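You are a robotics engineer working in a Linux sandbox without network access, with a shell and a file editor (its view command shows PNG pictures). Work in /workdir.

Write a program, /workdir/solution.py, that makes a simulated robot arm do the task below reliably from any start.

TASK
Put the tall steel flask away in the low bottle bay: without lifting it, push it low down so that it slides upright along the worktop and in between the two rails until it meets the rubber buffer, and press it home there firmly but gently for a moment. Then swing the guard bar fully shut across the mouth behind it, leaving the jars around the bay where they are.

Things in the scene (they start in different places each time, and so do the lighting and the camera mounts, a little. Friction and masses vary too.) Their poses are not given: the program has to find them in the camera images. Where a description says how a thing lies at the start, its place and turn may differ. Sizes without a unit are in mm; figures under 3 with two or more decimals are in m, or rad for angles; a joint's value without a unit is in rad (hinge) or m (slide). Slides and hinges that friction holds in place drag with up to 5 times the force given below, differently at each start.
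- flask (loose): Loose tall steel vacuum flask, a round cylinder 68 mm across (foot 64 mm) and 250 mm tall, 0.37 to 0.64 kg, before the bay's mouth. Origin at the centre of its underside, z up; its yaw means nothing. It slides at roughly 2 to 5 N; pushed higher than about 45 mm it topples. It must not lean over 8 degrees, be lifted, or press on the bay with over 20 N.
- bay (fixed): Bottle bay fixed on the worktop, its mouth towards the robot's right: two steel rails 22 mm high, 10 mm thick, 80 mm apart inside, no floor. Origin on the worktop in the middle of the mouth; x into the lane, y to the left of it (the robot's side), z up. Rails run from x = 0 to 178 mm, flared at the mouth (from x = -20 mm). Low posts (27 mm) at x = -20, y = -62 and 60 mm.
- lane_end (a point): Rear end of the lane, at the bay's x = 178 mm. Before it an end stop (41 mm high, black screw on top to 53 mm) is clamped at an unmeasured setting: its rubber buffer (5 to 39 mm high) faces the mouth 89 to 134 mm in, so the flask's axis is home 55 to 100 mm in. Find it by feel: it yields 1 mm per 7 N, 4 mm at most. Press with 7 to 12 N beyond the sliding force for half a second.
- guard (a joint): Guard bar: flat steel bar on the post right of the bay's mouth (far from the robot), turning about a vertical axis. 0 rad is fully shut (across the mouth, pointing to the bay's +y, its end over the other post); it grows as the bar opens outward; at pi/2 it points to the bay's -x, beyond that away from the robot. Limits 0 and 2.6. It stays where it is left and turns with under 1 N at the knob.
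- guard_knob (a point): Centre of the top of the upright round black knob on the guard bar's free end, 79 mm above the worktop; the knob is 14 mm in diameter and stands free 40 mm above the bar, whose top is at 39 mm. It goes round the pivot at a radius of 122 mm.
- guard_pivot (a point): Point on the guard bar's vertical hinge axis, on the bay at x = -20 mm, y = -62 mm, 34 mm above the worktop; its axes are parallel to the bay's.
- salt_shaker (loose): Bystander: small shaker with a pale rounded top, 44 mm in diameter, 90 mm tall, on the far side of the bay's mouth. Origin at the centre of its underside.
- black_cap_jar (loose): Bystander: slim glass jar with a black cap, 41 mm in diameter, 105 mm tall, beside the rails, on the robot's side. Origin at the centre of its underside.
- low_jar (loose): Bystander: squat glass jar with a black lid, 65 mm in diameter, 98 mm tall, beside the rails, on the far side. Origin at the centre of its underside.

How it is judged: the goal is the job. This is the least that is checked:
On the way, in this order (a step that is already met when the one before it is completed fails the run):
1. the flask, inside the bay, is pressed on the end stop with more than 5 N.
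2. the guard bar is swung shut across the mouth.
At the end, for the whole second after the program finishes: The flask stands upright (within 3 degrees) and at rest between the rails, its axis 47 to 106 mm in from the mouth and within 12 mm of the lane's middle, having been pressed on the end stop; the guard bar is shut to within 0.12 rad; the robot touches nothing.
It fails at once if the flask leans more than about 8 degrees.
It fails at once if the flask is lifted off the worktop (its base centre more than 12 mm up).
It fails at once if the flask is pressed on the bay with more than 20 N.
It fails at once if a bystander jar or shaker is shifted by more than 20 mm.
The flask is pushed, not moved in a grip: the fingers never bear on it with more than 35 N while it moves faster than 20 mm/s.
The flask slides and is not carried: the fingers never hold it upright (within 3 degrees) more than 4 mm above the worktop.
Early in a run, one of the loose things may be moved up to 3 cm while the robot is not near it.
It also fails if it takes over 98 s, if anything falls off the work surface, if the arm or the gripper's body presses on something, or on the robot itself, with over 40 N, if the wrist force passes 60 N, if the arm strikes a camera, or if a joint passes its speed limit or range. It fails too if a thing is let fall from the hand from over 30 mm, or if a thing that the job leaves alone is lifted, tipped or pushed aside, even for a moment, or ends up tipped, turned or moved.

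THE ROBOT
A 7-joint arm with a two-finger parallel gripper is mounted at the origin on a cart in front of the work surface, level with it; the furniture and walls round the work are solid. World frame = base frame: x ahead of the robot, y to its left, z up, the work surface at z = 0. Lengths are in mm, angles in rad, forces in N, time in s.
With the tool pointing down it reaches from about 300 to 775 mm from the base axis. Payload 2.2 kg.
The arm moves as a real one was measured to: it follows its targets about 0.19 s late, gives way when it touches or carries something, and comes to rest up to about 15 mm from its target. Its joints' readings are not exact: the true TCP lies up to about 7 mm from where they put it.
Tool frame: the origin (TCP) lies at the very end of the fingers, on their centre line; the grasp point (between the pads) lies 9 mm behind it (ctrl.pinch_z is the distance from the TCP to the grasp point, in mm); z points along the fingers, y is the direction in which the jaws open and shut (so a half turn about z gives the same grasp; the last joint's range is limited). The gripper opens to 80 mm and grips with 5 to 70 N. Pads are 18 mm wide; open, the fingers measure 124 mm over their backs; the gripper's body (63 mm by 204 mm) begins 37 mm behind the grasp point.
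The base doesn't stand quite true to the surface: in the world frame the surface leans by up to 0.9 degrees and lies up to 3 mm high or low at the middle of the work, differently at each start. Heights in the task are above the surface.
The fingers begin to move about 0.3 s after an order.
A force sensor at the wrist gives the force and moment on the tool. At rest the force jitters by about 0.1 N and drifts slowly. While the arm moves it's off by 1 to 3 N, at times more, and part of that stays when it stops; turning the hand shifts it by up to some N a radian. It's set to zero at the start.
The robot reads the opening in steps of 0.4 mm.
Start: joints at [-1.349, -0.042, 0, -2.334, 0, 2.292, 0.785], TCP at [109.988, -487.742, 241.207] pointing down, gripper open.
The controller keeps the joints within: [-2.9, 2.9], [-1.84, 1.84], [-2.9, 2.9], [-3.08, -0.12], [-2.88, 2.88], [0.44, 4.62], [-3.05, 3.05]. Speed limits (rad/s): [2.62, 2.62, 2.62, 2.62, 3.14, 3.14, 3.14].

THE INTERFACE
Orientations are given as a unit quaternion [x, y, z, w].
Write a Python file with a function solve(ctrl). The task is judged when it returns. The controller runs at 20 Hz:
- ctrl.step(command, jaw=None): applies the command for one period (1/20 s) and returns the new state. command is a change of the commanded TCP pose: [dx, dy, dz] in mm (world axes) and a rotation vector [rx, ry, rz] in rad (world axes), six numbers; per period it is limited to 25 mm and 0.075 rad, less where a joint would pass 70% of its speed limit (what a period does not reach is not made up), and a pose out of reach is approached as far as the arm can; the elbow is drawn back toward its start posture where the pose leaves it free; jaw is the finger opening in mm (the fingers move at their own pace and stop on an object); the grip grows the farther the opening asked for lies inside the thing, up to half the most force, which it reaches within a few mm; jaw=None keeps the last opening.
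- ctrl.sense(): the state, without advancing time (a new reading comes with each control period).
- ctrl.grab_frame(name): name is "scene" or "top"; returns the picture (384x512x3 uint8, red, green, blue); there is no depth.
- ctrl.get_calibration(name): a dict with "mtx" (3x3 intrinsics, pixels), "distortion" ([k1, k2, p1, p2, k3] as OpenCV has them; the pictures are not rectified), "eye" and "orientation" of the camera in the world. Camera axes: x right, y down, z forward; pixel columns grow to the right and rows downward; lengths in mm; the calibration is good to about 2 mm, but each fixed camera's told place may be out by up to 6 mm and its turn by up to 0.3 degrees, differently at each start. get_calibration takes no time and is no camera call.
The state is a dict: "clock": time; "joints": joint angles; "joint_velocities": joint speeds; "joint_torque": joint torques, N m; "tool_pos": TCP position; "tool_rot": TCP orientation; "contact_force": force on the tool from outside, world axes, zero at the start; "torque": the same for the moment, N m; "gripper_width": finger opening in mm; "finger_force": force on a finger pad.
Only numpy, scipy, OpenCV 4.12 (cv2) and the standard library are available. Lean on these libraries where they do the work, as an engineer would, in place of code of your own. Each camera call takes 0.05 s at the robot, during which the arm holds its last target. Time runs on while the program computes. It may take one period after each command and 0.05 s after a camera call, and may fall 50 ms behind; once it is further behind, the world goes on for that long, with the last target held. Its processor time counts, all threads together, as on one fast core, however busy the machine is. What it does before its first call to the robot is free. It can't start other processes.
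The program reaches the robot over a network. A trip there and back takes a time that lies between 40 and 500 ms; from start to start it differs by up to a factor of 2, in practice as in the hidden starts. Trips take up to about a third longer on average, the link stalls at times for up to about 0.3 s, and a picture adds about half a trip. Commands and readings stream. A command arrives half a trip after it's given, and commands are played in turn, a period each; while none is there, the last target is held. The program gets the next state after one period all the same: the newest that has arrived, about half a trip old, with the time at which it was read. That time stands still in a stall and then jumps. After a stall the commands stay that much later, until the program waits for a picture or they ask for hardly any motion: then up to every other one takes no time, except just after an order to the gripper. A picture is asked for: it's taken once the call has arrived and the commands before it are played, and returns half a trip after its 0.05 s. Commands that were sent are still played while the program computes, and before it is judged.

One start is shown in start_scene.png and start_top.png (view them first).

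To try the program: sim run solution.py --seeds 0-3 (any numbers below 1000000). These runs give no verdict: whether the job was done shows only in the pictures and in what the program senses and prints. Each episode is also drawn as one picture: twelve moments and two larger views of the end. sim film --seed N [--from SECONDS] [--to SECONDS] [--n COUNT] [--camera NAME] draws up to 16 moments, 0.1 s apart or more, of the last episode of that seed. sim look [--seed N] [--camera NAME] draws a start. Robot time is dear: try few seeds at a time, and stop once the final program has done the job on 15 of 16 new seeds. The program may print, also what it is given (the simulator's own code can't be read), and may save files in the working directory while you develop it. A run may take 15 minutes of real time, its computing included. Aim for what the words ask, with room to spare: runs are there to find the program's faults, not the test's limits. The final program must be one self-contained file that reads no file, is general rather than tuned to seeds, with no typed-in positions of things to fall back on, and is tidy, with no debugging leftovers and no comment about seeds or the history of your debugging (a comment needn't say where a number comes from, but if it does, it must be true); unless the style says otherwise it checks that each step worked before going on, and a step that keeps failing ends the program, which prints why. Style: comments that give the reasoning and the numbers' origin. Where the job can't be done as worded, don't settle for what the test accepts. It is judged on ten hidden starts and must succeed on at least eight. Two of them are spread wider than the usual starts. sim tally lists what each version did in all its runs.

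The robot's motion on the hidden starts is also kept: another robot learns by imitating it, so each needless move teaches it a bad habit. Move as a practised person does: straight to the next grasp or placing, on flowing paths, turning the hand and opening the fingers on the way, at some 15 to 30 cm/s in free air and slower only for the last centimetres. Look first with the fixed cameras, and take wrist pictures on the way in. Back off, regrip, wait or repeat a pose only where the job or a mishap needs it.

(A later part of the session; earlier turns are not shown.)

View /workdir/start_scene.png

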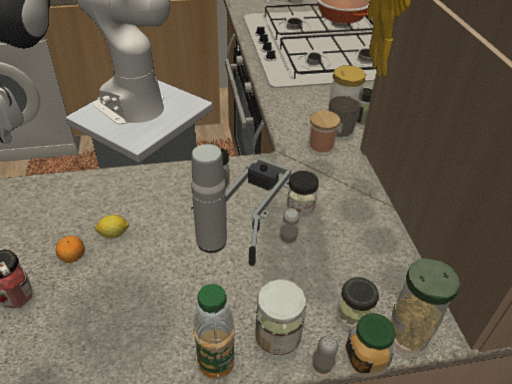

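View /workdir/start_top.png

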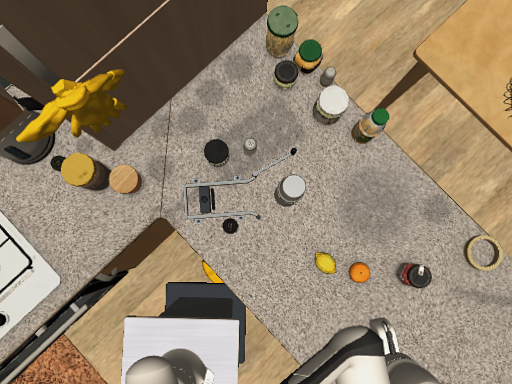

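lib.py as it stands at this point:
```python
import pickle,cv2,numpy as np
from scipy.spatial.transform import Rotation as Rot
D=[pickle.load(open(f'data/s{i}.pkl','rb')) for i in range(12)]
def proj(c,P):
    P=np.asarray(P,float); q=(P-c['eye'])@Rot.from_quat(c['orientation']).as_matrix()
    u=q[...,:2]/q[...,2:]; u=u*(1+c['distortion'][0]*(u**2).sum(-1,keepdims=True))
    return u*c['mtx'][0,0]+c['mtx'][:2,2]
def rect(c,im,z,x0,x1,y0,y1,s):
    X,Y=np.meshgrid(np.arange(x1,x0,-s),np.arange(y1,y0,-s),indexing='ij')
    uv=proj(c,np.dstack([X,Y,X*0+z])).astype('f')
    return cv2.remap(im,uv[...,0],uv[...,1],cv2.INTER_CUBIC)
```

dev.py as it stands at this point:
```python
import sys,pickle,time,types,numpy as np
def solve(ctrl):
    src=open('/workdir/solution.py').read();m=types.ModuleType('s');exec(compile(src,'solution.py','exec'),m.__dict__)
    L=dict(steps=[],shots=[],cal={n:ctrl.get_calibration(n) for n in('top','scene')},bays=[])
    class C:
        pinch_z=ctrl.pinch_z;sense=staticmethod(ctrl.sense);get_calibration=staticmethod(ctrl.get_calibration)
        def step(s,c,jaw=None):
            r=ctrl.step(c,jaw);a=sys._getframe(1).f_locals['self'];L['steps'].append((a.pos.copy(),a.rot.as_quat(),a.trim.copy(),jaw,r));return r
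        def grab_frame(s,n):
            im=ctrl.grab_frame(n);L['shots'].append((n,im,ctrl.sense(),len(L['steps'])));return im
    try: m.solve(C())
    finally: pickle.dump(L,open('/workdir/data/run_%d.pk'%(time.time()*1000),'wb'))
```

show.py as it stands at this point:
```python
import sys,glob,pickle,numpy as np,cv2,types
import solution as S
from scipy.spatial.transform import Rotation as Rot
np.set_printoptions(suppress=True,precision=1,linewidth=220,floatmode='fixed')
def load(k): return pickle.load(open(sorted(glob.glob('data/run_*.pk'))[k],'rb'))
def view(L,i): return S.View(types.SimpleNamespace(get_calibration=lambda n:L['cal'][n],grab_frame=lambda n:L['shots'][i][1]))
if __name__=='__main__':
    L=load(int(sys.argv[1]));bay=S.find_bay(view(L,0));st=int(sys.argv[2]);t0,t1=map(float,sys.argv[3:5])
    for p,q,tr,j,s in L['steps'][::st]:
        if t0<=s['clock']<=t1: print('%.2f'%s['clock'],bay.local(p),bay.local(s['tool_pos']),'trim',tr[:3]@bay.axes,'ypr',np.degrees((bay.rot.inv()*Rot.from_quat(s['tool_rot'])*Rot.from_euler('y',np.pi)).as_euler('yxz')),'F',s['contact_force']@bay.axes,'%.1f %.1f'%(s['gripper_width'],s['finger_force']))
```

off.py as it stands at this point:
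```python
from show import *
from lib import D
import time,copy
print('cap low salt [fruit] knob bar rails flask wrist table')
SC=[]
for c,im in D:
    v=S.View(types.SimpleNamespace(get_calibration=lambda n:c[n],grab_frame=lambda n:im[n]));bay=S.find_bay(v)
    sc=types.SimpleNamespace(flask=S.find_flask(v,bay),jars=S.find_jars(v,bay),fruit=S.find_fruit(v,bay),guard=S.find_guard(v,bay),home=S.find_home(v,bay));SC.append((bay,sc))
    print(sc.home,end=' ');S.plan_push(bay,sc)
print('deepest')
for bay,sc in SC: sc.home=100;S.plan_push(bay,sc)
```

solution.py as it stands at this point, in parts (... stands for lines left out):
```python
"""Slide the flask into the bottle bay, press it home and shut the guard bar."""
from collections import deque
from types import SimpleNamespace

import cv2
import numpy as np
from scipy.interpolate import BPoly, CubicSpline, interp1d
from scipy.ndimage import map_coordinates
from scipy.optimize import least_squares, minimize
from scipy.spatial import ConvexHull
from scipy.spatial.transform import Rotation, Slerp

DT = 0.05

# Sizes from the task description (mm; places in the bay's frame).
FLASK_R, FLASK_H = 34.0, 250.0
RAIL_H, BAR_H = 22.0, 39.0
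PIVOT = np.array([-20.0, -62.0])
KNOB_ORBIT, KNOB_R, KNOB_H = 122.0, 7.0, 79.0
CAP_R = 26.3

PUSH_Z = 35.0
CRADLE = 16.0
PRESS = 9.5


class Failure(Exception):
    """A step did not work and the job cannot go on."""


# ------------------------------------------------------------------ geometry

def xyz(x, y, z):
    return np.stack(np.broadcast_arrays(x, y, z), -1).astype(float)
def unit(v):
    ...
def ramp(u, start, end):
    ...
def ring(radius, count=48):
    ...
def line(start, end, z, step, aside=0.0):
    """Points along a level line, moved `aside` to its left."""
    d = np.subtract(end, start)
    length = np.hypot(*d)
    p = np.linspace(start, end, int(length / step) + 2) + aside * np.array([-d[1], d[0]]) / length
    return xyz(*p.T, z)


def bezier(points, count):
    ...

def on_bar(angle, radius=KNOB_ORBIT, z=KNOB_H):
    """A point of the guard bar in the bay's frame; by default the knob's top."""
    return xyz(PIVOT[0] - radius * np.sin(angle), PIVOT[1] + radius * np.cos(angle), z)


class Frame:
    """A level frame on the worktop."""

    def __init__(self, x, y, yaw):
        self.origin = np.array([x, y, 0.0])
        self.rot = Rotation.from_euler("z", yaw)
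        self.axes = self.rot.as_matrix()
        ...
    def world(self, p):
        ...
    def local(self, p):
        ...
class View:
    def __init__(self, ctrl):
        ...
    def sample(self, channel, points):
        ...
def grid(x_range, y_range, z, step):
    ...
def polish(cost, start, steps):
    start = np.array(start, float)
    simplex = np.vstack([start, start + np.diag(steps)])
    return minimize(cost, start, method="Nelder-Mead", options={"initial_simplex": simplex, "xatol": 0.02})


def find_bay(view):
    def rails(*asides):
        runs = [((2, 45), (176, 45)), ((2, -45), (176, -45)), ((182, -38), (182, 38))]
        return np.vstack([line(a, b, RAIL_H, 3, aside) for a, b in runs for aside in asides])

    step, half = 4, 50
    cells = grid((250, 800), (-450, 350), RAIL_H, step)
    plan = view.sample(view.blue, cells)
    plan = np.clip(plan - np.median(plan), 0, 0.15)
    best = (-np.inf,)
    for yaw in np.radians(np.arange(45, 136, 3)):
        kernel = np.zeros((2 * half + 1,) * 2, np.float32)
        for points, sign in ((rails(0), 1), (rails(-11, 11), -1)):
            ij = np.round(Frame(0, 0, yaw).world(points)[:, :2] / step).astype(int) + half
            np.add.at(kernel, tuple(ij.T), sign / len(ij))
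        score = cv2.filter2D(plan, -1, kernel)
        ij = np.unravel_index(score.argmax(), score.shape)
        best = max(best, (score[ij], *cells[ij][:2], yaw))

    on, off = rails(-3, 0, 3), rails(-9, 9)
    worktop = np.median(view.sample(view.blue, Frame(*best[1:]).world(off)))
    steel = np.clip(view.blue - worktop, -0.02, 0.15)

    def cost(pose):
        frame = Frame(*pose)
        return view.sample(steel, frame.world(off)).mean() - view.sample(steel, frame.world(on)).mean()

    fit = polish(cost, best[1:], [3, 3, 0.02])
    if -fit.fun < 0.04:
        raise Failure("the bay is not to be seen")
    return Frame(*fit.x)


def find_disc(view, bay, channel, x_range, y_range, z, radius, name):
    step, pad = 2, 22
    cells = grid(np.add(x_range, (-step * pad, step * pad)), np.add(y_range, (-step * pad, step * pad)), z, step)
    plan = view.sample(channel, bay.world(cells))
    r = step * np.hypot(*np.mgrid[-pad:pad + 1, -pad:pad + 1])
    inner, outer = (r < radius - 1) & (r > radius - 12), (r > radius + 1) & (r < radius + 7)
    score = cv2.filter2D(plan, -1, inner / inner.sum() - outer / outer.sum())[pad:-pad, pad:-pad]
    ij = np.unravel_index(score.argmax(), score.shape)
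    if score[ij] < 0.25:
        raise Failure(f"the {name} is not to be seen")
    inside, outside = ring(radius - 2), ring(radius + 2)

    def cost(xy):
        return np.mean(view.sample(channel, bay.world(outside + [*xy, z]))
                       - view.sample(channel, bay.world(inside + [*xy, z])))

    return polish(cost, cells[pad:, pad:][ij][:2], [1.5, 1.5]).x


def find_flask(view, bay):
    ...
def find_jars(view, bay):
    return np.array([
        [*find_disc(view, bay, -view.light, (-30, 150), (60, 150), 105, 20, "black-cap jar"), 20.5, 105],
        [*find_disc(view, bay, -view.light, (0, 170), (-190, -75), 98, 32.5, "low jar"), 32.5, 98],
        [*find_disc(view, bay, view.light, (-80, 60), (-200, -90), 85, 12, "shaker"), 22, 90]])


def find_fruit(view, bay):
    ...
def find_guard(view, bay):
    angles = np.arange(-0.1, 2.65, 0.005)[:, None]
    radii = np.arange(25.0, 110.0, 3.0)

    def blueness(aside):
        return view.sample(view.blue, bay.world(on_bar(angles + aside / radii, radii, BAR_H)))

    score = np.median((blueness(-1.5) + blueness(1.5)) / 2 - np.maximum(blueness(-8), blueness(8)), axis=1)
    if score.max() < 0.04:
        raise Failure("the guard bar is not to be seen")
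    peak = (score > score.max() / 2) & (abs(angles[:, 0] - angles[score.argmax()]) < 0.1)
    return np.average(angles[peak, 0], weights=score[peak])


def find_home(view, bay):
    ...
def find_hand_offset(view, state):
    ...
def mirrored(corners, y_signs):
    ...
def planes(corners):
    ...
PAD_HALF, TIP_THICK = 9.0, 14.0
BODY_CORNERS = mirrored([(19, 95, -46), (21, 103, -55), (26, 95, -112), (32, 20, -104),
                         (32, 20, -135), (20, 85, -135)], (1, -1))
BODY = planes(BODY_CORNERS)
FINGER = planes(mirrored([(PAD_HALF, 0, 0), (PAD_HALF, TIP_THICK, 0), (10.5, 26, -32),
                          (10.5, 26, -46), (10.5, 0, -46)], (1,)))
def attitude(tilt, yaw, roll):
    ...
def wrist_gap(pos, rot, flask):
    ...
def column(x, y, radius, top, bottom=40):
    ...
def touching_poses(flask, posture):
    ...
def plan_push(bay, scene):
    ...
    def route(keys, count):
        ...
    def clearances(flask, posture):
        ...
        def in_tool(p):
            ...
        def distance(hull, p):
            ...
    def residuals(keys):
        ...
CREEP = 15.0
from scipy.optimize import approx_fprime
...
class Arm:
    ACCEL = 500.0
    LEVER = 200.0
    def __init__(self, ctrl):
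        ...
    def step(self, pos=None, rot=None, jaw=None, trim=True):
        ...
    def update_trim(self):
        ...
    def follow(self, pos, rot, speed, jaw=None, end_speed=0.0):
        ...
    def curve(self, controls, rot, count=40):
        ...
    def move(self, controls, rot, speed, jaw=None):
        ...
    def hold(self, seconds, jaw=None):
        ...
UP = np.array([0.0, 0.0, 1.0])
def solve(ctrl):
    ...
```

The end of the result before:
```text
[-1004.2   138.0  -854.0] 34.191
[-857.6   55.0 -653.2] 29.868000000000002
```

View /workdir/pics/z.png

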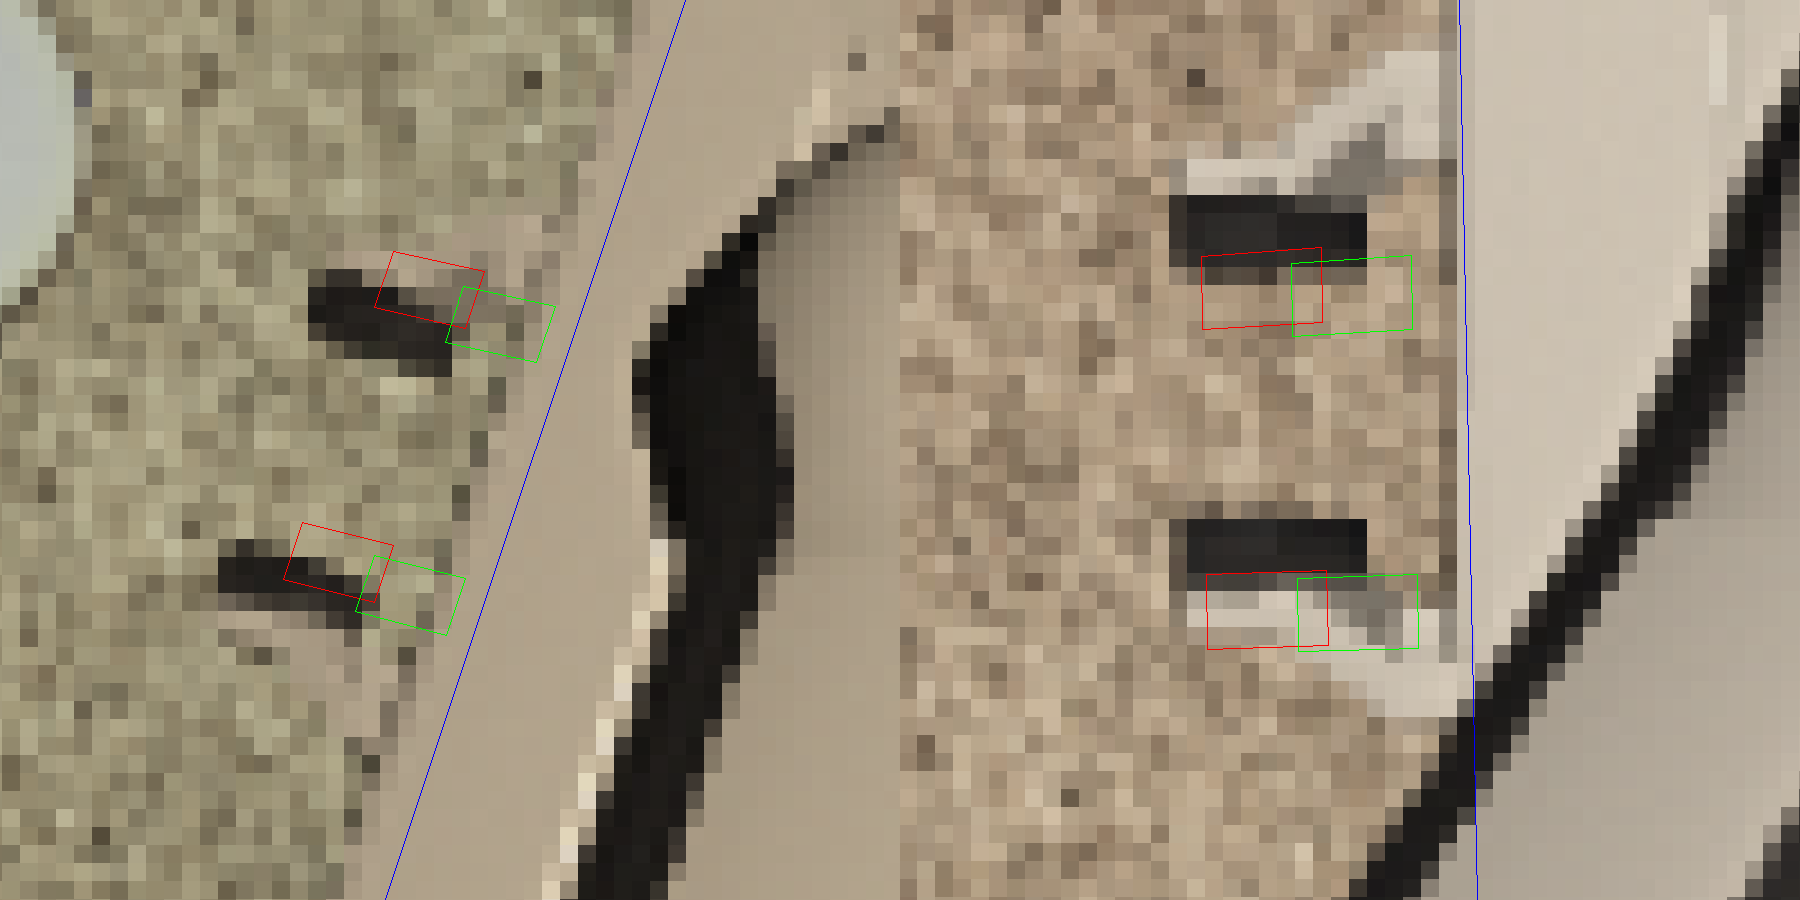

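```bash
cd /workdir; cat > solution.py <<'E'
"""Slide the flask into the bottle bay, press it home and shut the guard bar.

1. The top camera finds everything. A second picture, with the hand just behind the
   flask, catches anything that has been moved and ties the camera to the fingers.
2. On the open worktop the flask is pushed in the notch between the two part-open
   fingertips, because a round thing rolls away from a single pusher.
3. The hand is wider than the gap between the jars. So once the rails guide the flask,
   the jaws open and the hand swings aside, and the far finger alone pushes it home.
4. The guard's knob is gripped lightly and led round its arc onto the stop.

Units are mm, rad, N and s. Unless marked "world", places are in the bay's frame:
x into the lane, y towards the robot ("near" side), z up.
"""
from collections import deque
from types import SimpleNamespace

import cv2
import numpy as np
from scipy.interpolate import BPoly, interp1d
from scipy.ndimage import map_coordinates
from scipy.optimize import approx_fprime, least_squares, minimize
from scipy.spatial import ConvexHull
from scipy.spatial.transform import Rotation, Slerp

DT = 0.05
UP = np.array([0.0, 0.0, 1.0])
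TRIES = 3

# Sizes from the task description.
FLASK_R, FLASK_H = 34.0, 250.0
RAIL_H, BAR_H = 22.0, 39.0
PIVOT = np.array([-20.0, -62.0])
KNOB_ORBIT, KNOB_R, KNOB_H = 122.0, 7.0, 79.0
PAD_HALF = 9.0

# Sizes measured in the camera pictures.
CAP_R = 26.3        # the flask's flat top
TIP_THICK = 14.0    # pad plus finger

PUSH_Z = 35.0       # 10 under the toppling height and below the buffer's top; lower, the tips meet the rails
CRADLE = 16.0       # half the finger gap: the two contacts lie 28 degrees either side of the push
CREEP = 10.0        # the last stretch before the buffer is felt for
PRESS = 9.5         # the middle of the 7 to 12 N asked for
BLOCKED = 12.0      # 5 N of sliding, 3 N of sensor error and some rubbing on a rail


class Failure(Exception):
    """A step did not work and the job cannot go on."""


# ---------------------------------------------------------------------------- geometry

def xyz(x, y, z):
    return np.stack(np.broadcast_arrays(x, y, z), -1).astype(float)


def unit(v):
    return v / np.linalg.norm(v, axis=-1, keepdims=True)


def ramp(u, start, end):
    return np.clip((u - start) / (end - start), 0, 1)


def grid(x_range, y_range, z, step):
    return xyz(np.arange(*x_range, step)[:, None], np.arange(*y_range, step), z)


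def ring(radius, count=48):
    angle = np.linspace(0, 2 * np.pi, count, endpoint=False)
    return xyz(radius * np.cos(angle), radius * np.sin(angle), 0)


def column(x, y, radius, top, bottom=40):
    """Points on the wall of an upright cylinder."""
    rim = ring(radius, max(6, int(0.7 * radius)))
    return np.vstack([rim + [x, y, z] for z in np.arange(top, bottom, -8.0)])


def line(start, end, z, step, aside=0.0):
    """Points along a level line, moved `aside` to its left."""
    d = np.subtract(end, start)
    length = np.hypot(*d)
    p = np.linspace(start, end, int(length / step) + 2) + aside * np.array([-d[1], d[0]]) / length
    return xyz(*p.T, z)


def bezier(points, count):
    return BPoly(np.array(points, float)[:, None], [0, 1])(np.linspace(0, 1, count))


def on_bar(angle, radius=KNOB_ORBIT, z=KNOB_H):
    """A point of the guard bar at an opening angle; by default the knob's top."""
    return xyz(PIVOT[0] - radius * np.sin(angle), PIVOT[1] + radius * np.cos(angle), z)


def attitude(tilt, yaw, roll):
    """Hand leaning back by `tilt` from upright, heading `yaw`, its near end raised by `roll`."""
    return Rotation.from_euler("yxz", xyz(np.pi - tilt, roll, yaw))


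class Frame:
    """A level frame on the worktop."""

    def __init__(self, x, y, yaw):
        self.origin = np.array([x, y, 0.0])
        self.yaw = yaw
        self.rot = Rotation.from_euler("z", yaw)
        self.axes = self.rot.as_matrix()

    def world(self, p):
        return p @ self.axes.T + self.origin

    def local(self, p):
        return (p - self.origin) @ self.axes


# ------------------------------------------------------------------------------ vision

class View:
    """One picture from the top camera, read at world points.

    Both channels are logarithmic, so the lamp's strength and tint only add a constant.
    Steel can be as bright as the worktop but is bluer, and the worktop's speckle
    all but cancels in the blue/red ratio.
    """

    def __init__(self, ctrl):
        self.cal = ctrl.get_calibration("top")
        self.axes = Rotation.from_quat(self.cal["orientation"]).as_matrix()
        log = np.log(ctrl.grab_frame("top").astype(np.float32) + 5)
        self.light = log.mean(2)
        self.blue = log[..., 2] - log[..., 0]

    def sample(self, channel, points):
        # Projected here because cv2.projectPoints also builds a Jacobian, too slow for dense grids.
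        ray = (points - self.cal["eye"]) @ self.axes
        uv = ray[..., :2] / ray[..., 2:]
        uv *= 1 + self.cal["distortion"][0] * (uv ** 2).sum(-1, keepdims=True)  # this lens has only k1
        uv = uv * np.diag(self.cal["mtx"])[:2] + self.cal["mtx"][:2, 2]
        return map_coordinates(channel, [uv[..., 1], uv[..., 0]], order=1, mode="nearest")


def polish(cost, start, steps):
    """Refine a grid search's best cell to a fraction of a pixel."""
    simplex = np.vstack([start, start + np.diag(steps)])
    return minimize(cost, start, method="Nelder-Mead", options={"initial_simplex": simplex, "xatol": 0.02})


def find_bay(view):
    """Match the U of the two rails and the rear cross bar, mouth to the robot's right."""
    def rails(*asides):
        runs = [((2, 45), (176, 45)), ((2, -45), (176, -45)), ((182, -38), (182, 38))]
        return np.vstack([line(a, b, RAIL_H, 3, aside) for a, b in runs for aside in asides])

    step, half = 4, 50
    cells = grid((250, 800), (-450, 350), RAIL_H, step)  # world: the reach ahead of the robot
    plan = view.sample(view.blue, cells)
    plan = np.clip(plan - np.median(plan), 0, 0.15)
    on, off = rails(0), rails(-11, 11)
    best = (-np.inf,)
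    for yaw in np.radians(np.arange(45, 136, 3)):
        kernel = np.zeros((2 * half + 1,) * 2, np.float32)
        for points, sign in ((on, 1), (off, -1)):
            ij = np.round(Frame(0, 0, yaw).world(points)[:, :2] / step).astype(int) + half
            np.add.at(kernel, tuple(ij.T), sign / len(ij))
        score = cv2.filter2D(plan, -1, kernel)
        ij = np.unravel_index(score.argmax(), score.shape)
        best = max(best, (score[ij], *cells[ij][:2], yaw))

    on, off = rails(-3, 0, 3), rails(-9, 9)
    worktop = np.median(view.sample(view.blue, Frame(*best[1:]).world(off)))
    steel = np.clip(view.blue - worktop, -0.02, 0.15)

    def cost(pose):
        frame = Frame(*pose)
        return view.sample(steel, frame.world(off)).mean() - view.sample(steel, frame.world(on)).mean()

    fit = polish(cost, np.array(best[1:]), [3, 3, 0.02])
    if -fit.fun < 0.04:  # the real bay scores 0.08 or more
        raise Failure("the bay is not to be seen")
    return Frame(*fit.x)


def find_disc(view, bay, channel, x_range, y_range, z, radius, name):
    """Centre of the level disc at height z that stands out most from its surround."""
    step, pad = 2, 22
    margin = (-step * pad, step * pad)
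    cells = grid(np.add(x_range, margin), np.add(y_range, margin), z, step)
    r = step * np.hypot(*np.mgrid[-pad:pad + 1, -pad:pad + 1])
    inner, outer = (r < radius - 1) & (r > radius - 12), (r > radius + 1) & (r < radius + 7)
    kernel = inner / inner.sum() - outer / outer.sum()
    score = cv2.filter2D(view.sample(channel, bay.world(cells)), -1, kernel)[pad:-pad, pad:-pad]
    ij = np.unravel_index(score.argmax(), score.shape)
    if score[ij] < 0.2:  # the faintest real top, the shaker's, scores about 0.4
        raise Failure(f"the {name} is not to be seen")
    inside, outside = ring(radius - 2), ring(radius + 2)

    def cost(xy):
        return np.mean(view.sample(channel, bay.world(outside + [*xy, z]))
                       - view.sample(channel, bay.world(inside + [*xy, z])))

    return polish(cost, cells[pad:, pad:][ij][:2], [1.5, 1.5]).x


def find_flask(view, bay, x_range=(-220, 0), y_range=(-70, 120)):
    return find_disc(view, bay, view.light, x_range, y_range, FLASK_H, CAP_R, "flask")


def find_jars(view, bay):
    """The bystanders as rows of x, y, radius and height, each sought on its own side of the bay."""
    return np.array([
        [*find_disc(view, bay, -view.light, (-10, 150), (60, 150), 105, 20, "black-cap jar"), 20.5, 105],
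        [*find_disc(view, bay, -view.light, (0, 170), (-190, -75), 98, 32.5, "low jar"), 32.5, 98],
        [*find_disc(view, bay, view.light, (-80, 60), (-200, -90), 85, 12, "shaker"), 22, 90]])


def find_fruit(view, bay):
    """Yellow or orange things where the hand's near end comes down, in rows like the jars'."""
    step, height = 3, 65  # the fruit's top, triangulated from the two cameras
    cells = grid((-330, 0), (60, 280), 40, step)
    plan = view.sample(view.blue, bay.world(cells))
    mask = (plan < np.median(plan) - 1).astype(np.uint8)
    fruit = []
    for outline in cv2.findContours(mask, cv2.RETR_EXTERNAL, cv2.CHAIN_APPROX_NONE)[0]:
        (col, row), radius = cv2.minEnclosingCircle(outline)
        if 15 < radius * step < 50:
            fruit.append([*cells[round(row), round(col), :2], radius * step, height])
    return fruit


def find_guard(view, bay):
    """The guard's angle: that of the thin steel line out from the pivot."""
    angles = np.arange(-0.1, 2.65, 0.005)[:, None]
    radii = np.arange(25.0, 110.0, 3.0)

    def blueness(aside):
        return view.sample(view.blue, bay.world(on_bar(angles + aside / radii, radii, BAR_H)))

    score = np.median((blueness(-1.5) + blueness(1.5)) / 2 - np.maximum(blueness(-8), blueness(8)), axis=1)
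    if score.max() < 0.04:
        raise Failure("the guard bar is not to be seen")
    peak = (score > score.max() / 2) & (abs(angles[:, 0] - angles[score.argmax()]) < 0.1)
    return np.average(angles[peak, 0], weights=score[peak])


def find_home(view, bay):
    """Roughly where the flask's axis will stop, from the first dark edge along the lane."""
    faces = []
    for z in (5, 39):  # the edge seen is the buffer's lower or upper one; the wrong guess reads short
        cells = grid((70, 150), (-22, 23), z, 0.5)
        profile = view.sample(view.light, bay.world(cells)).mean(1)
        faces.append(cells[np.argmax(profile < (profile[:10].mean() + profile.min()) / 2), 0, 0])
    return np.clip(max(faces), 89, 134) - FLASK_R


def find_hand_offset(view, state):
    """Where the camera sees the two black pads less where the joints put them (world).

    Camera and joint errors can add up to 20 mm, and the lane leaves only 6 mm a side.
    """
    rot = Rotation.from_quat(state["tool_rot"])
    middle = state["gripper_width"] / 2 + 4

    def pads(asides):  # along the pads' diagonal, which is what shows from above
        along, side, aside = np.meshgrid(np.linspace(-1, 1, 9), (-middle, middle), asides)
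        return state["tool_pos"] + rot.apply(xyz(7 * along, side + aside, -PAD_HALF - 7 * along).reshape(-1, 3))

    on, off = pads([-2, 0, 2]), pads([-9, 9])

    def cost(xy):
        shift = xyz(xy[..., 0], xy[..., 1], 0)[..., None, :]
        return view.sample(view.light, on + shift).mean(-1) - view.sample(view.light, off + shift).mean(-1)

    shifts = grid((-22, 23), (-22, 23), 0, 2).reshape(-1, 3)[:, :2]
    fit = polish(cost, shifts[cost(shifts).argmin()], [1.0, 1.0])
    if -fit.fun < 0.5:
        raise Failure("the finger pads are not to be seen")
    return np.r_[fit.x, 0]


# ---------------------------------------------------------------------------- planning

def mirrored(corners, y_signs):
    return np.array([(i * x, j * y, z) for x, y, z in corners for i in (1, -1) for j in y_signs], float)


def bounding_planes(corners):
    """Planes of a convex body; the bevels make the largest plane distance nearly Euclidean."""
    bevels = unit(np.array([d for d in np.ndindex(3, 3, 3) if d != (1, 1, 1)]) - 1.0)
    normals = np.unique(np.vstack([ConvexHull(corners).equations[:, :3], bevels]).round(3), axis=0)
    return np.c_[normals, -(normals @ corners.T).max(1)].astype(np.float32)


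# The gripper's outline in the tool frame, read off camera pictures; a finger's y starts at its pad.
BODY_CORNERS = mirrored([(19, 95, -46), (21, 103, -55), (26, 95, -112), (32, 20, -104),
                         (32, 20, -135), (20, 85, -135)], (1, -1))
BODY = bounding_planes(BODY_CORNERS)
FINGER = bounding_planes(mirrored([(PAD_HALF, 0, 0), (PAD_HALF, TIP_THICK, 0), (10.5, 26, -32),
                                   (10.5, 26, -46), (10.5, 0, -46)], (1,)))


def wrist_gap(pos, rot, flask):
    """Clearance between the flask's top and the housing round joint 6 (world arguments).

    That housing juts forward at just the flask's height, and is why the hand leans about
    42 degrees. The link lengths are a Franka arm's, which reproduce the reported TCP; the
    elbow's swivel is fitted to logged joints and the 52 mm capsule to camera pictures.
    """
    shoulder, upper_arm, forearm, swivel = 333 * UP, np.hypot(316, 82.5), np.hypot(384, 82.5), -0.13
    tool = rot.apply(UP)
    joint7 = pos - 219.2 * tool - shoulder
    wrist = joint7 - 88 * unit(joint7 * [1, 1, 0])
    for _ in range(2):  # the wrist's place and the forearm's direction depend on each other
        reach = np.linalg.norm(wrist, axis=1, keepdims=True)
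        out, side = wrist / reach, unit(np.cross(UP, wrist))
        dip = np.arccos(np.clip((reach ** 2 + forearm ** 2 - upper_arm ** 2) / (2 * reach * forearm), -1, 1))
        dip += np.arctan2(82.5, 384)
        axis5 = out * np.cos(dip) - np.sin(dip) * (np.cross(out, side) * np.cos(swivel) + side * np.sin(swivel))
        axis6 = unit(np.cross(axis5, tool))
        wrist = joint7 - 88 * np.cross(tool, axis6)
    core = shoulder + wrist + np.linspace(0, 84, 7)[:, None, None] * axis6 - flask
    beside = np.maximum(np.linalg.norm(core[..., :2], axis=-1) - (CAP_R + 2), 0)
    return np.hypot(beside, np.maximum(core[..., 2] - FLASK_H, 0)).min(0) - 52


def touching_poses(flask, posture):
    """TCP poses at which the fingertips' upper edges touch the flask at PUSH_Z.

    A posture is tilt, yaw, roll, half the finger gap, and `single`: at 0 the flask sits
    between the tips, at 1 the far tip's leading corner is straight behind it in the lane.
    """
    tilt, yaw, roll, half_gap, single = posture.T
    lean = attitude(tilt, 0, roll).as_matrix()
    edge = half_gap[:, None] + np.linspace(0, TIP_THICK, 8)
    tips = xyz(-PAD_HALF, np.hstack([-edge, edge]), 0) @ lean.transpose(0, 2, 1)
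    # The tip's inner corner leads at negative yaw, its outer corner at positive yaw.
    aside = half_gap + TIP_THICK * ramp(yaw, -0.2, 0.2) + FLASK_R * np.sin(yaw)
    y = single * aside + PAD_HALF * lean[:, 1, 0]
    chord = FLASK_R ** 2 - (tips[..., 1] + y[:, None]) ** 2
    x = -np.where(chord > 0, tips[..., 0] + np.sqrt(abs(chord)), -np.inf).max(1)
    far, near = tips[:, 0, 2], tips[:, 8, 2]
    z = PUSH_Z - far - (1 - single) * (near - far) / 2
    pos = Rotation.from_euler("z", yaw[:, None]).apply(xyz(x, y, z)) + xyz(*flask.T, 0)
    return pos, attitude(tilt, yaw, roll)


class PushPlanner:
    """Chooses how to hold the hand along the push so that it clears all that was seen."""

    # The keys: tilt, yaw and roll at the start, at the mouth and at home; the last half gap;
    # and the shares of the lane at which the swing begins and the jaws have opened.
    # USUAL is about what the search gives for a middling layout.
    USUAL = np.array([0.76, -0.3, 0.03, 0.74, -0.26, 0.2, 0.72, 0.35, -0.06, 38, 0.25, 0.42])
    LOWEST = np.array([0.7, -1.3, -0.35, 0.5, -0.4, -0.35, 0.5, 0.0, -0.3, 16, 0.0, 0.35])
    HIGHEST = np.array([1.1, 0.6, 0.35, 1.1, 0.4, 0.35, 1.1, 0.9, 0.5, 39, 0.5, 1.0])
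    SCALE = np.array([1] * 9 + [50, 2, 2])
    PULL = np.array([8, 3, 15, 8, 3, 8, 8, 8, 8, 0.1, 5, 5])  # towards USUAL
    SAMPLES = 9

    def __init__(self, bay, scene):
        self.bay, self.home = bay, scene.home
        # A parabola that arrives at the mouth along the lane.
        self.lead_in = np.array([scene.flask, (max(-35, scene.flask[0] / 2), 0), (0, 0)])
        knob = on_bar(scene.guard)[:2]
        rails = [line((0, y), (100, y), RAIL_H, 7) for y in (-40, 40, 50)]
        rails += [line((0, 40), (-20, 52), RAIL_H, 7), column(-20, 60, 6, 27, 10),
                  column(*PIVOT, 8, BAR_H + 1, 20)]
        # Each obstacle with the clearance wanted: most for what must not be nudged.
        obstacles = [(column(*thing), 18) for thing in [*scene.jars, *scene.fruit]]
        obstacles += [(column(*knob, KNOB_R, KNOB_H), 16), (line(PIVOT, knob, BAR_H, 7), 12),
                      (np.vstack(rails), 12)]
        self.points = np.vstack([points for points, _ in obstacles])
        self.firsts = np.cumsum([0] + [len(points) for points, _ in obstacles[:-1]])
        self.wanted = np.array([gap for _, gap in obstacles] + [18, 24, 16])  # body, wrist, worktop
        wall = column(0, 0, FLASK_R, 110, 50)
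        self.flask_back = wall[wall[:, 0] < 15]

    def route(self, keys, count):
        """Flask places and hand postures, ending with the buffer pressed in by 3 mm.

        The jaws open before the hand swings, so that the near finger crosses its rail
        while the roll still holds it high.
        """
        start, mouth, end = keys[:9].reshape(3, 3)
        last_gap, swing_from, open_by = keys[9:]
        u = np.linspace(0, 1, count)[:, None]
        v = np.vstack([u[1:], [1]])
        flask = np.vstack([bezier(self.lead_in, count), u[1:] * (self.home - CREEP, 0), (self.home + 3, 0)])
        cradled = np.c_[start + (mouth - start) * u, np.tile([CRADLE, 0], (count, 1))]
        single = np.c_[mouth + (end - mouth) * ramp(v, swing_from, 1),
                       CRADLE + (last_gap - CRADLE) * ramp(v, 0, open_by), ramp(v, 0, 0.2)]
        return flask, np.vstack([cradled, single])

    def clearances(self, flask, posture):
        """For each sample of the route, the gaps in the order of self.wanted."""
        pos, rot = touching_poses(flask, posture)
        axes, foot = rot.as_matrix(), xyz(*flask.T, 0)

        def in_tool(p):
            return ((p - pos[:, None]) @ axes).astype(np.float32)

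        def distance(planes, p):
            return (planes[:, :3] @ p.transpose(0, 2, 1) + planes[:, 3:]).max(1)

        p = in_tool(self.points)
        body = distance(BODY, p)
        p[..., 1] = abs(p[..., 1]) - posture[:, 3:4]  # folds both fingers onto one
        gaps = np.minimum.reduceat(np.minimum(body, distance(FINGER, p)), self.firsts, axis=1)
        tip_drop = PAD_HALF * abs(axes[:, 2, 0]) + (posture[:, 3] + TIP_THICK) * abs(axes[:, 2, 1])
        return np.c_[gaps,
                     distance(BODY, in_tool(self.flask_back + foot[:, None])).min(1),
                     wrist_gap(self.bay.world(pos), self.bay.rot * rot, self.bay.world(foot)),
                     pos[:, 2] + np.minimum((axes[:, 2] @ BODY_CORNERS.T).min(1), -tip_drop)]

    def residuals(self, keys):
        flask, posture = self.route(keys, self.SAMPLES)
        shortfall = np.maximum(self.wanted - self.clearances(flask, posture), 0)
        # The push must point between the cradle's two contacts (0.49 rad), with some to spare.
        travel = bezier(np.diff(self.lead_in, axis=0), self.SAMPLES)
        askew = abs(posture[:self.SAMPLES, 1] - np.arctan2(travel[:, 1], travel[:, 0]))
        return np.r_[shortfall.ravel() ** 2 / 10, 100 * np.maximum(askew - 0.3, 0),
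                     self.PULL * (keys - self.USUAL), 6 * (keys[3:9] - keys[:6])]

    def plan(self):
        # Coarse differences step over the kinks in the nearest-point distances.
        keys = least_squares(self.residuals, self.USUAL, bounds=(self.LOWEST, self.HIGHEST),
                             jac=lambda k: approx_fprime(k, self.residuals, 0.005 * self.SCALE),
                             x_scale=self.SCALE, ftol=1e-2, max_nfev=25).x
        flask, posture = self.route(keys, 30)
        pos, rot = touching_poses(flask, posture)
        return SimpleNamespace(flask=flask[:-1], pos=pos[:-1], rot=rot[:-1], jaw=2 * posture[:-1, 3],
                               back=-xyz(np.cos(keys[1]), np.sin(keys[1]), 0))


# ------------------------------------------------------------------------------ motion

class Arm:
    """Streams a reference pose (world) and trims out the arm's sag and joint friction."""

    ACCEL = 500.0       # a fifth of what would rock the flask (g * 32 / 125)
    LEVER = 150.0       # mm of path that a radian of turning counts as
    STIFFNESS = 0.45    # N/mm, measured against the buffer
    LAG = 9             # periods from a command to the reading that shows it, as measured
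    MEMORY = 18         # periods of reference kept: LAG on a slow link, and a stall

    def __init__(self, ctrl):
        self.ctrl = ctrl
        self.state = ctrl.sense()
        self.pos = self.sent_pos = np.array(self.state["tool_pos"])
        self.rot = self.sent_rot = Rotation.from_quat(self.state["tool_rot"])
        self.trim = np.zeros(6)
        self.trim_pause = 0
        self.asked = deque([(self.pos, self.rot.as_quat())] * self.MEMORY, maxlen=self.MEMORY)

    def step(self, pos=None, rot=None, jaw=None):
        self.pos = self.pos if pos is None else pos
        self.rot = self.rot if rot is None else rot
        pos, rot = self.pos + self.trim[:3], Rotation.from_rotvec(self.trim[3:]) * self.rot
        clock = self.state["clock"]
        self.state = self.ctrl.step(np.r_[pos - self.sent_pos, (rot * self.sent_rot.inv()).as_rotvec()], jaw)
        self.sent_pos, self.sent_rot = pos, rot
        self.asked.append((self.pos, self.rot.as_quat()))
        self.trim_pause -= 1
        if self.trim_pause < 0 and self.state["clock"] > clock:  # a stalled link tells nothing new
            self.update_trim()

    def update_trim(self):
        """Integrate the error to the nearest point of the recent path, so that lag is not one."""
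        pos, quat = (np.array(values) for values in zip(*self.asked))
        turn = (Rotation.from_quat(quat) * Rotation.from_quat(self.state["tool_rot"]).inv()).as_rotvec()
        errors = np.hstack([pos - self.state["tool_pos"], turn])[:-6]  # the newest cannot show yet
        errors = interp1d(np.arange(len(errors)), errors, axis=0)(np.arange(0, len(errors) - 1, 0.1))
        error = errors[np.linalg.norm(errors * np.repeat([1, 60], 3), axis=1).argmin()]
        # 1.1/s is well damped at this lag; less at speed, where the arm cuts corners.
        speed = np.linalg.norm(pos[-self.LAG] - pos[-self.LAG - 1]) / DT
        limit = np.repeat([20, 0.08], 3)
        self.trim = np.clip(self.trim + 1.1 * DT / (1 + (speed / 150) ** 2) * error, -limit, limit)

    def follow(self, pos, rot, speed, jaw=None, end_speed=0.0):
        """Run along dense poses within the speed and ACCEL limits, yielding each state."""
        length = np.maximum(np.linalg.norm(np.diff(pos, axis=0), axis=1),
                            self.LEVER * (rot[1:] * rot[:-1].inv()).magnitude()) + 1e-6
        v = np.broadcast_to(speed, len(pos)).astype(float)
        v[0], v[-1] = 0.0, end_speed
        for i in range(len(length)):
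            v[i + 1] = min(v[i + 1], np.sqrt(v[i] ** 2 + 2 * self.ACCEL * length[i]))
        for i in reversed(range(len(length))):
            v[i] = min(v[i], np.sqrt(v[i + 1] ** 2 + 2 * self.ACCEL * length[i]))
        times = np.r_[0, np.cumsum(2 * length / (v[1:] + v[:-1]))]
        ticks = np.linspace(0, times[-1], int(np.ceil(times[-1] / DT)) + 1)[1:]
        jaws = [None] * len(ticks)
        if jaw is not None:  # ordered early: the fingers lag by 0.3 s, the arm by 0.19 s
            jaws = np.interp(ticks + 0.1, times, np.broadcast_to(jaw, len(pos)))
        for target in zip(interp1d(times, pos, axis=0)(ticks), Slerp(times, rot)(ticks), jaws):
            self.step(*target)
            yield self.state

    def curve(self, controls, rot, turn_from=0.0, count=40):
        """A Bezier path from the present reference, turning to `rot` on the way."""
        u = ramp(np.linspace(0, 1, count), turn_from, 0.9)
        turn = Slerp([0, 1], Rotation.concatenate([self.rot, rot]))
        return bezier([self.pos, *controls], count), turn(u * u * (3 - 2 * u))

    def move(self, *path):
        for _ in self.follow(*path):
            pass

    def wait(self, seconds, jaw=None, until=lambda state: False):
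        """Hold the reference; True as soon as `until` is met, False if time runs out."""
        for _ in range(round(seconds / DT)):
            self.step(jaw=jaw)
            if until(self.state):
                return True
        return False

    def ease_off(self, jaw=None):
        """Take the load off by bringing the reference back to where the hand is."""
        self.trim_pause = self.MEMORY
        for pos in np.linspace(self.pos, self.state["tool_pos"], 5)[1:]:
            self.step(pos, jaw=jaw)

    def press(self, direction, force, tolerance, dwell, trail):
        """Feel forward until the load has been `force` above the sliding load for `dwell`.

        `trail` holds the states of the slide so far. The sliding load is read over the last
        centimetre of free travel, which also cancels the sensor's offset at this attitude.
        """
        start, held = self.pos, 0.0
        for _ in range(round(7 / DT)):
            along, load = np.array([(s["tool_pos"] @ direction, -s["contact_force"] @ direction) for s in trail]).T
            behind = along.max() - along
            free = (behind > 5) & (behind < 15)  # hand and buffer give about 4 mm under the press
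            extra = load[-2:].mean() - np.median(load[free] if free.any() else load)
            held = held + DT if abs(extra - force) < tolerance else 0.0
            if held >= dwell:
                return True
            if (self.pos - start) @ direction > 70:
                break
            # Count in the force that commands still on their way will add.
            coming = self.STIFFNESS * (self.pos - self.asked[-self.LAG][0]) @ direction
            self.trim_pause = self.MEMORY  # or the trim would fight the give of the arm
            stalled = trail[-1]["clock"] == trail[-2]["clock"]
            speed = 0.0 if stalled else np.clip(6 * (force - extra - coming), -30, 30)
            self.step(self.pos + speed * DT * direction)
            trail.append(self.state)
        return False


# ----------------------------------------------------------------------------- the job

class Job:
    def __init__(self, ctrl):
        self.ctrl = ctrl
        self.arm = Arm(ctrl)
        view = View(ctrl)
        # The bay as the camera has it, and as the arm has it once the two are tied together.
        self.seen_bay = self.bay = bay = find_bay(view)
        self.scene = SimpleNamespace(flask=find_flask(view, bay), jars=find_jars(view, bay),
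                                     fruit=find_fruit(view, bay), guard=find_guard(view, bay),
                                     home=find_home(view, bay))
        self.push = PushPlanner(bay, self.scene).plan()

    def here(self):
        return self.bay.local(self.arm.state["tool_pos"])

    def curve(self, controls, rot, **options):
        return self.arm.curve(self.bay.world(np.array(controls)), self.bay.rot * rot, **options)

    def line_up(self):
        """Go to just behind the flask, look again, and replan if anything has moved."""
        arm, push, scene = self.arm, self.push, self.scene
        # From here neither flask nor forearm hides the pads, and a flask moved 3 cm is not met.
        spot = push.pos[0] + 60 * push.back + 50 * UP
        via = spot + 50 * UP + 40 * push.back
        arm.move(*self.curve([via, spot], push.rot[0]), 280, 2 * CRADLE)
        arm.wait(0.2)  # the arm's lag, so that the picture is of a hand nearly at rest
        view = View(self.ctrl)
        arm.state = self.ctrl.sense()
        self.bay = Frame(*(self.seen_bay.origin - find_hand_offset(view, arm.state))[:2], self.seen_bay.yaw)
        # Searching only as far as the flask can have gone keeps the white arm out of it.
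        flask = find_flask(view, self.seen_bay, (scene.flask[0] - 40, 0), scene.flask[1] + np.array([-50, 50]))
        jars = find_jars(view, self.seen_bay)
        if max(abs(flask - scene.flask).max(), abs(jars - scene.jars).max()) > 2:
            scene.flask, scene.jars = flask, jars
            self.push = PushPlanner(self.bay, scene).plan()

    def slide(self, first, aside):
        """Push along the plan from sample `first`; the states met, or None if stuck or lost."""
        arm, push = self.arm, self.push
        pos, rot, jaw = push.pos[first:] + [0, aside, 0], push.rot[first:], push.jaw[first:]
        if first == 0:  # come down behind the flask and meet it level
            controls = [pos[0] + d * push.back for d in (45, 30, 8)]
        else:
            controls = [pos[0]]
        lead_pos, lead_rot = self.curve(controls, rot[0], count=20)
        # Meet the flask gently; slow again for the mouth and the lane.
        along = np.linalg.norm(push.flask - push.flask[0], axis=1)[first:]
        speed = np.minimum(np.interp(along, [5, 25], [45, 85]), np.interp(push.flask[first:, 0], [-45, -15], [85, 55]))
        speed = np.r_[np.linspace(170 if first == 0 else 45, 45, 20), speed]
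        zero, trail, untouched = arm.state["contact_force"], [], 0.0
        for state in arm.follow(np.vstack([lead_pos, self.bay.world(pos)]),
                                Rotation.concatenate([lead_rot, self.bay.rot * rot]),
                                speed, np.r_[np.full(20, jaw[0]), jaw], end_speed=25):
            trail.append(state)
            flask = push.flask[self.progress()]
            in_the_open = push.flask[0, 0] + 15 < flask[0] < 0
            untouched = untouched + DT if in_the_open and state["finger_force"] < 0.1 else 0.0
            if untouched > 0.5 or (zero - state["contact_force"]) @ self.bay.axes[:, 0] > BLOCKED:
                return None
        return trail

    def progress(self):
        """The sample of the plan that the hand has reached."""
        return np.linalg.norm(self.push.pos - self.here(), axis=1).argmin()

    def stow_flask(self):
        arm = self.arm
        first, aside = 0, 0.0
        for _ in range(TRIES):
            if first == 0:
                self.line_up()
            trail = self.slide(first, aside)
            # 0.7 s within 2 N of PRESS leaves room round the half second and the 7 to 12 N.
            if trail and arm.press(self.bay.axes[:, 0], PRESS, 2.0, 0.7, trail):
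                short = self.push.pos[-1, 0] + CREEP - self.here()[0]
                if short < 8:  # well beyond the error in where the buffer was seen
                    return
            # Stuck or lost. Before the mouth, start afresh. In the lane the flask is wedged
            # between the finger and a rail, so step towards that rail, against the side load.
            loaded, reached = arm.state["contact_force"], self.progress()
            arm.ease_off()
            print("The flask is not home; trying again.")
            if self.push.flask[reached, 0] < 0:
                first = 0
            else:
                arm.wait(0.5)
                aside -= 4 * np.sign((loaded - arm.state["contact_force"]) @ self.bay.axes[:, 1])
                first = max(reached - 4, 1)
        raise Failure("the flask will not slide home")

    def swing_guard(self):
        """Take the knob and lead it onto its stop, then stand clear."""
        arm, angle = self.arm, self.scene.guard
        grip_z = KNOB_H - 22  # pads well down the knob, tips 18 mm above the bar

        def hand(a):
            # Open: nearly upright and turned, to miss the tall things beyond the knob.
            # Shut: square to the lane and leaning away from the flask.
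            return attitude(0.35 - 0.1 * a, 0.45 * a, 0)

        # Back off the flask, rise until the hand's body is over the jars, and only then turn.
        here, knob = self.here(), on_bar(angle, z=grip_z)
        controls = [here - [22, 0, 0], xyz(here[0] - 35, here[1], 135), knob + 75 * UP, knob + 45 * UP, knob]
        pos, rot = self.curve(controls, hand(angle), turn_from=0.3)
        speed = np.interp(np.linalg.norm(pos - pos[-1], axis=1), [10, 60], [70, 250])
        jaw = np.interp(np.linspace(0, 1, len(pos)), [0.4, 0.7], [arm.state["gripper_width"], 40])
        arm.move(pos, rot, speed, jaw)
        # The pads are 18 mm wide, so 4 mm is near enough; the fingers take 0.3 s to start.
        arm.wait(1.5, until=lambda s: np.linalg.norm(s["tool_pos"] - arm.pos) < 4 + 0.1 * 60)
        light_grip = 2 * KNOB_R - 2  # firm enough for 5 N of drag, yet lets the knob turn
        if arm.wait(1.8, light_grip, until=lambda s: s["finger_force"] > 3 and s["gripper_width"] < 16):
            angles = np.linspace(angle, 0, 50)
            trail = list(arm.follow(self.bay.world(on_bar(angles, z=grip_z)), self.bay.rot * hand(angles),
                                    np.interp(angles, [0.1, 0.5], [50, 160]), end_speed=25))
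            arm.press(self.bay.axes[:, 0], 3.5, 2.0, DT, trail)
        arm.ease_off(jaw=40)
        arm.wait(1.2, until=lambda s: s["gripper_width"] > 2 * KNOB_R + 3)
        # Up off the knob, then back far enough to uncover the bar and the flask for the camera.
        rest = on_bar(0, z=KNOB_H + 35) + [-55, 10, 0]
        arm.move(*self.curve([self.here() + 50 * UP, rest], hand(0), turn_from=0.3), 200)
        arm.wait(0.2)

    def shut_guard(self):
        self.arm.ease_off()
        for _ in range(TRIES):
            self.swing_guard()
            view = View(self.ctrl)
            self.scene.guard = find_guard(view, self.seen_bay)
            if self.scene.guard < 0.05:  # two pixels at the knob
                return view
            print("The guard is not shut; trying again.")
        raise Failure("the guard bar will not shut")

    def run(self):
        self.stow_flask()
        view = self.shut_guard()
        x, y = find_flask(view, self.seen_bay, (20, 130), (-30, 30))
        if abs(x - self.scene.home) > 8 or abs(y) > 10:
            raise Failure(f"the flask stands at ({x:.0f}, {y:.0f}) mm, which is not against the buffer")
        print(f"Done: flask {x:.0f} mm in, {y:.0f} mm off the middle; guard at {self.scene.guard:.2f} rad.")


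def solve(ctrl):
    try:
        Job(ctrl).run()
    except Failure as failure:
        print(f"Stopped: {failure}.")
E
python3 - <<'E'
s=open('/workdir/dev.py').read()
s=s.replace("    try: m.solve(C())","""    J=m.Job;init=J.__init__
    def i2(self,c): L['job']=self;init(self,c)
    J.__init__=i2;pr=m.Arm.press;L['press']=[]
    def p2(self,*a):
        n=len(L['steps']);r=pr(self,*a);L['press'].append((n,len(L['steps']),r));return r
    m.Arm.press=p2
    exec(open('/workdir/inject.py').read(),dict(m=m,np=np))
    try: m.solve(C())""").replace("    finally: pickle","""    finally:
        j=L.pop('job');L.update(bay=(*j.bay.origin[:2],j.bay.yaw),seen=(*j.seen_bay.origin[:2],j.bay.yaw),scene=j.scene,push=j.push)
        pickle""")
open('/workdir/dev.py','w').write(s)
s=open('/workdir/show.py').read().replace("bay=S.find_bay(view(L,0));st","bay=S.Frame(*L['bay']);st");open('/workdir/show.py','w').write(s)
E
touch inject.py
cat > off.py <<'E'
from show import *
from lib import D
import time,copy
print('cap low salt [fruit] knob bar rails flask wrist table')
def pl(bay,sc):
    t=time.process_time();P=S.PushPlanner(bay,sc);K=[];r=P.route;P.route=lambda k,n:(K.append(k),r(k,n))[1];P.plan();k=K[-1];t=time.process_time()-t
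    print(sc.flask.round(),sc.home,np.degrees(k[:9]).round().astype(int),k[9:]*[1,10,10],P.clearances(*r(k,30)).min(0).round().astype(int),round(t,2))
SC=[]
for c,im in D:
    v=S.View(types.SimpleNamespace(get_calibration=lambda n:c[n],grab_frame=lambda n:im[n]));bay=S.find_bay(v)
    sc=types.SimpleNamespace(flask=S.find_flask(v,bay),jars=S.find_jars(v,bay),fruit=S.find_fruit(v,bay),guard=S.find_guard(v,bay),home=S.find_home(v,bay));SC.append((bay,sc));pl(bay,sc)
print('deepest')
for bay,sc in SC[:6]: sc=copy.deepcopy(sc);sc.home=100;pl(bay,sc)
print('flask moved')
for bay,sc in (SC[0],SC[10],SC[3]):
    for d in((30,0),(0,30),(0,-30),(-30,0)): s=copy.deepcopy(sc);s.flask+=d;pl(bay,s)
print('jars moved')
for j,d in((0,(-30,0)),(0,(-20,-10)),(1,(-25,15)),(2,(0,30)),(2,(-25,15))): bay,sc=SC[5];s=copy.deepcopy(sc);s.jars[j,:2]+=d;pl(bay,s)
E
OMP_NUM_THREADS=1 python3 off.py
```

```text
cap low salt [fruit] knob bar rails flask wrist table
[-100.0   50.0] 58.0 [ 45 -20   2  42 -18  13  42   7   0] [36.1  2.9  4.2] [19 62 36 53 14  8  7 20 22 16] 0.19
[-122.0   21.0] 91.0 [ 43 -26   3  42 -18  13  42  23  -6] [39.0  2.1  3.8] [14 33 55 17 95 14  8  7 20 22 14] 0.15
[-114.0   42.0] 71.5 [ 44 -17   4  42 -17  15  42  16  -4] [38.2  2.6  4.1] [16 45 41 70 61 17  9  8 20 23 16] 0.2
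[-134.0   26.0] 55.5 [ 42  -1   6  42 -12  14  42   9   0] [38.4  2.6  4.1] [19 51 60 15 41 17 10  9 20 23 16] 0.33
[-107.0   20.0] 88.5 [ 44 -14   4  42 -13  14  41  22  -6] [38.9  2.2  4.0] [15 35 42 90 74 21 10  8 20 22 14] 0.19
[-90.0  33.0] 85.0 [ 45 -25   2  42 -18  13  41  23  -6] [39.0  2.0  3.8] [ 14  39  44  56 135  14   8   6  19  21  14] 0.14
[-138.0   21.0] 82.0 [ 44 -23   2  42 -17  14  42  19  -5] [38.3  2.2  4.1] [15 40 34 22 92 13  9  7 20 22 14] 0.13
[-126.0   51.0] 66.0 [ 45 -23   3  42 -18  13  42  14  -3] [38.8  2.5  4.0] [16 50 49 32 14  8  7 19 22 16] 0.27
[-109.0   23.0] 72.0 [ 43 -21   5  42 -17  15  43  14  -4] [38.6  2.6  4.3] [16 48 53 16 88 18 10  8 20 23 16] 0.26
[-101.0   49.0] 69.0 [ 44 -19   3  42 -12  13  43  17  -3] [36.7  2.5  4.4] [16 38 43 58 22  9  7 20 22 17] 0.16
[-115.0    5.0] 67.0 [ 45 -13   3  42 -12  13  42  12  -1] [36.4  2.9  4.3] [ 16  38  39  47 110  16   9   7  20  23  17] 0.16
[-127.0   53.0] 100.0 [ 43 -22   3  42 -18  13  41  26  -6] [39.0  3.1  4.2] [14 30 41 23 38 14  8  7 19 21 14] 0.13
deepest
[-100.0   50.0] 100 [ 45 -20   2  42 -18  13  40  26  -6] [39.0  3.1  4.2] [14 33 27 54 14  8  6 18 22 13] 0.12
[-122.0   21.0] 100 [ 43 -26   3  43 -18  13  40  27  -6] [39.0  1.6  3.6] [13 25 53 17 95 14  8  6 18 21 13] 0.12
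[-114.0   42.0] 100 [ 44 -17   3  43 -17  14  39  29  -6] [39.0  1.6  4.1] [12 28 32 73 62 17  9  6 17 22 14] 0.18
[-134.0   26.0] 100 [ 42  -2   6  43 -11  14  40  27  -6] [39.0  1.9  3.6] [13 23 45 14 41 17  9  7 18 22 13] 0.25
[-107.0   20.0] 100 [ 44 -13   3  43 -12  14  39  28  -6] [39.0  1.2  3.5] [13 26 38 94 74 21  9  8 17 22 14] 0.13
[-90.0  33.0] 100 [ 44 -25   2  43 -18  13  39  30  -6] [38.9  1.9  4.9] [ 11  25  39  57 135  14   8   5  17  22  14] 0.12
flask moved
[-70.0  50.0] 58.0 [ 45 -37   3  42 -18  13  42   7   0] [38.1  2.7  4.3] [21 63 38 73 15  8  7 20 22 16] 0.15
[-100.0   80.0] 58.0 [ 45 -33   3  42 -18  13  42   7   0] [36.3  2.7  4.2] [19 62 37 42 15  8  7 20 22 16] 0.14
[-100.0   20.0] 58.0 [ 45 -28   2  42 -18  13  42   7   0] [37.6  2.7  4.3] [20 63 38 66 13  8  7 20 22 16] 0.14
[-130.0   50.0] 58.0 [ 45 -24   3  42 -18  13  42   8   0] [36.5  3.0  4.3] [20 61 37 36 14  8  7 20 22 16] 0.24
[-85.0   5.0] 67.0 [ 45 -13   3  42 -12  13  42  12  -1] [36.4  2.9  4.3] [ 16  38  39  57 135  17   9   7  20  23  17] 0.17
[-115.0   35.0] 67.0 [ 44 -13   3  42 -12  13  42  12  -1] [36.4  2.9  4.3] [16 38 39 25 98 21  9  7 20 23 17] 0.17
[-115.0  -25.0] 67.0 [ 45   0 -20  43 -12  11  41  12  -1] [37.4  2.9  4.4] [ 16  39  41  68 118   9  10   6  20  22  13] 0.38
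[-145.0    5.0] 67.0 [ 45 -13   3  42 -12  13  42  12  -1] [36.4  2.9  4.3] [16 38 39 38 87 15  9  7 20 23 17] 0.15
[-104.0   26.0] 55.5 [ 41  -3  11  42 -12  14  43   8   0] [34.2  2.7  4.0] [18 49 56 15 62 17 10  9 19 23 16] 0.28
[-134.0   56.0] 55.5 [ 40 -12  20  42 -13  15  43   8   0] [36.1  2.5  4.5] [18 51 58 13 42 20 10  9 19 22 14] 0.3
[-134.0   -4.0] 55.5 [ 44 -14   3  42 -12  14  42  11   0] [34.1  2.6  4.0] [21 47 56 17 56 18 10  9 20 23 16] 0.13
[-164.0   26.0] 55.5 [ 42  -4   6  42 -12  14  43   8   0] [34.4  2.7  4.1] [18 50 56 15 32 17 10  9 20 23 16] 0.22
jars moved
[-90.0  33.0] 85.0 [ 45 -42  -2  43  -4  -4  39  33  -6] [39.0  0.1  3.8] [  6  29  36  60 131   9  17   0  16  21  13] 0.26
[-90.0  33.0] 85.0 [ 44 -26   2  43 -18  14  40  31  -6] [39.0  0.0  4.9] [  8  30  37  58 137  14   5   2  17  21  14] 0.16
[-90.0  33.0] 85.0 [ 45 -25   2  42 -18  13  41  22  -6] [39.0  2.0  3.7] [ 14  15  46  56 135  14   8   6  19  22  13] 0.13
[-90.0  33.0] 85.0 [ 45 -25   2  42 -18  13  41  23  -6] [39.0  2.0  3.8] [ 14  39  17  56 135  14   8   6  19  22  14] 0.14
[-90.0  33.0] 85.0 [ 45 -25   2  42 -18  13  41  23  -6] [39.0  2.0  3.8] [ 14  39  29  56 135  14   8   6  19  21  14] 0.12
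```

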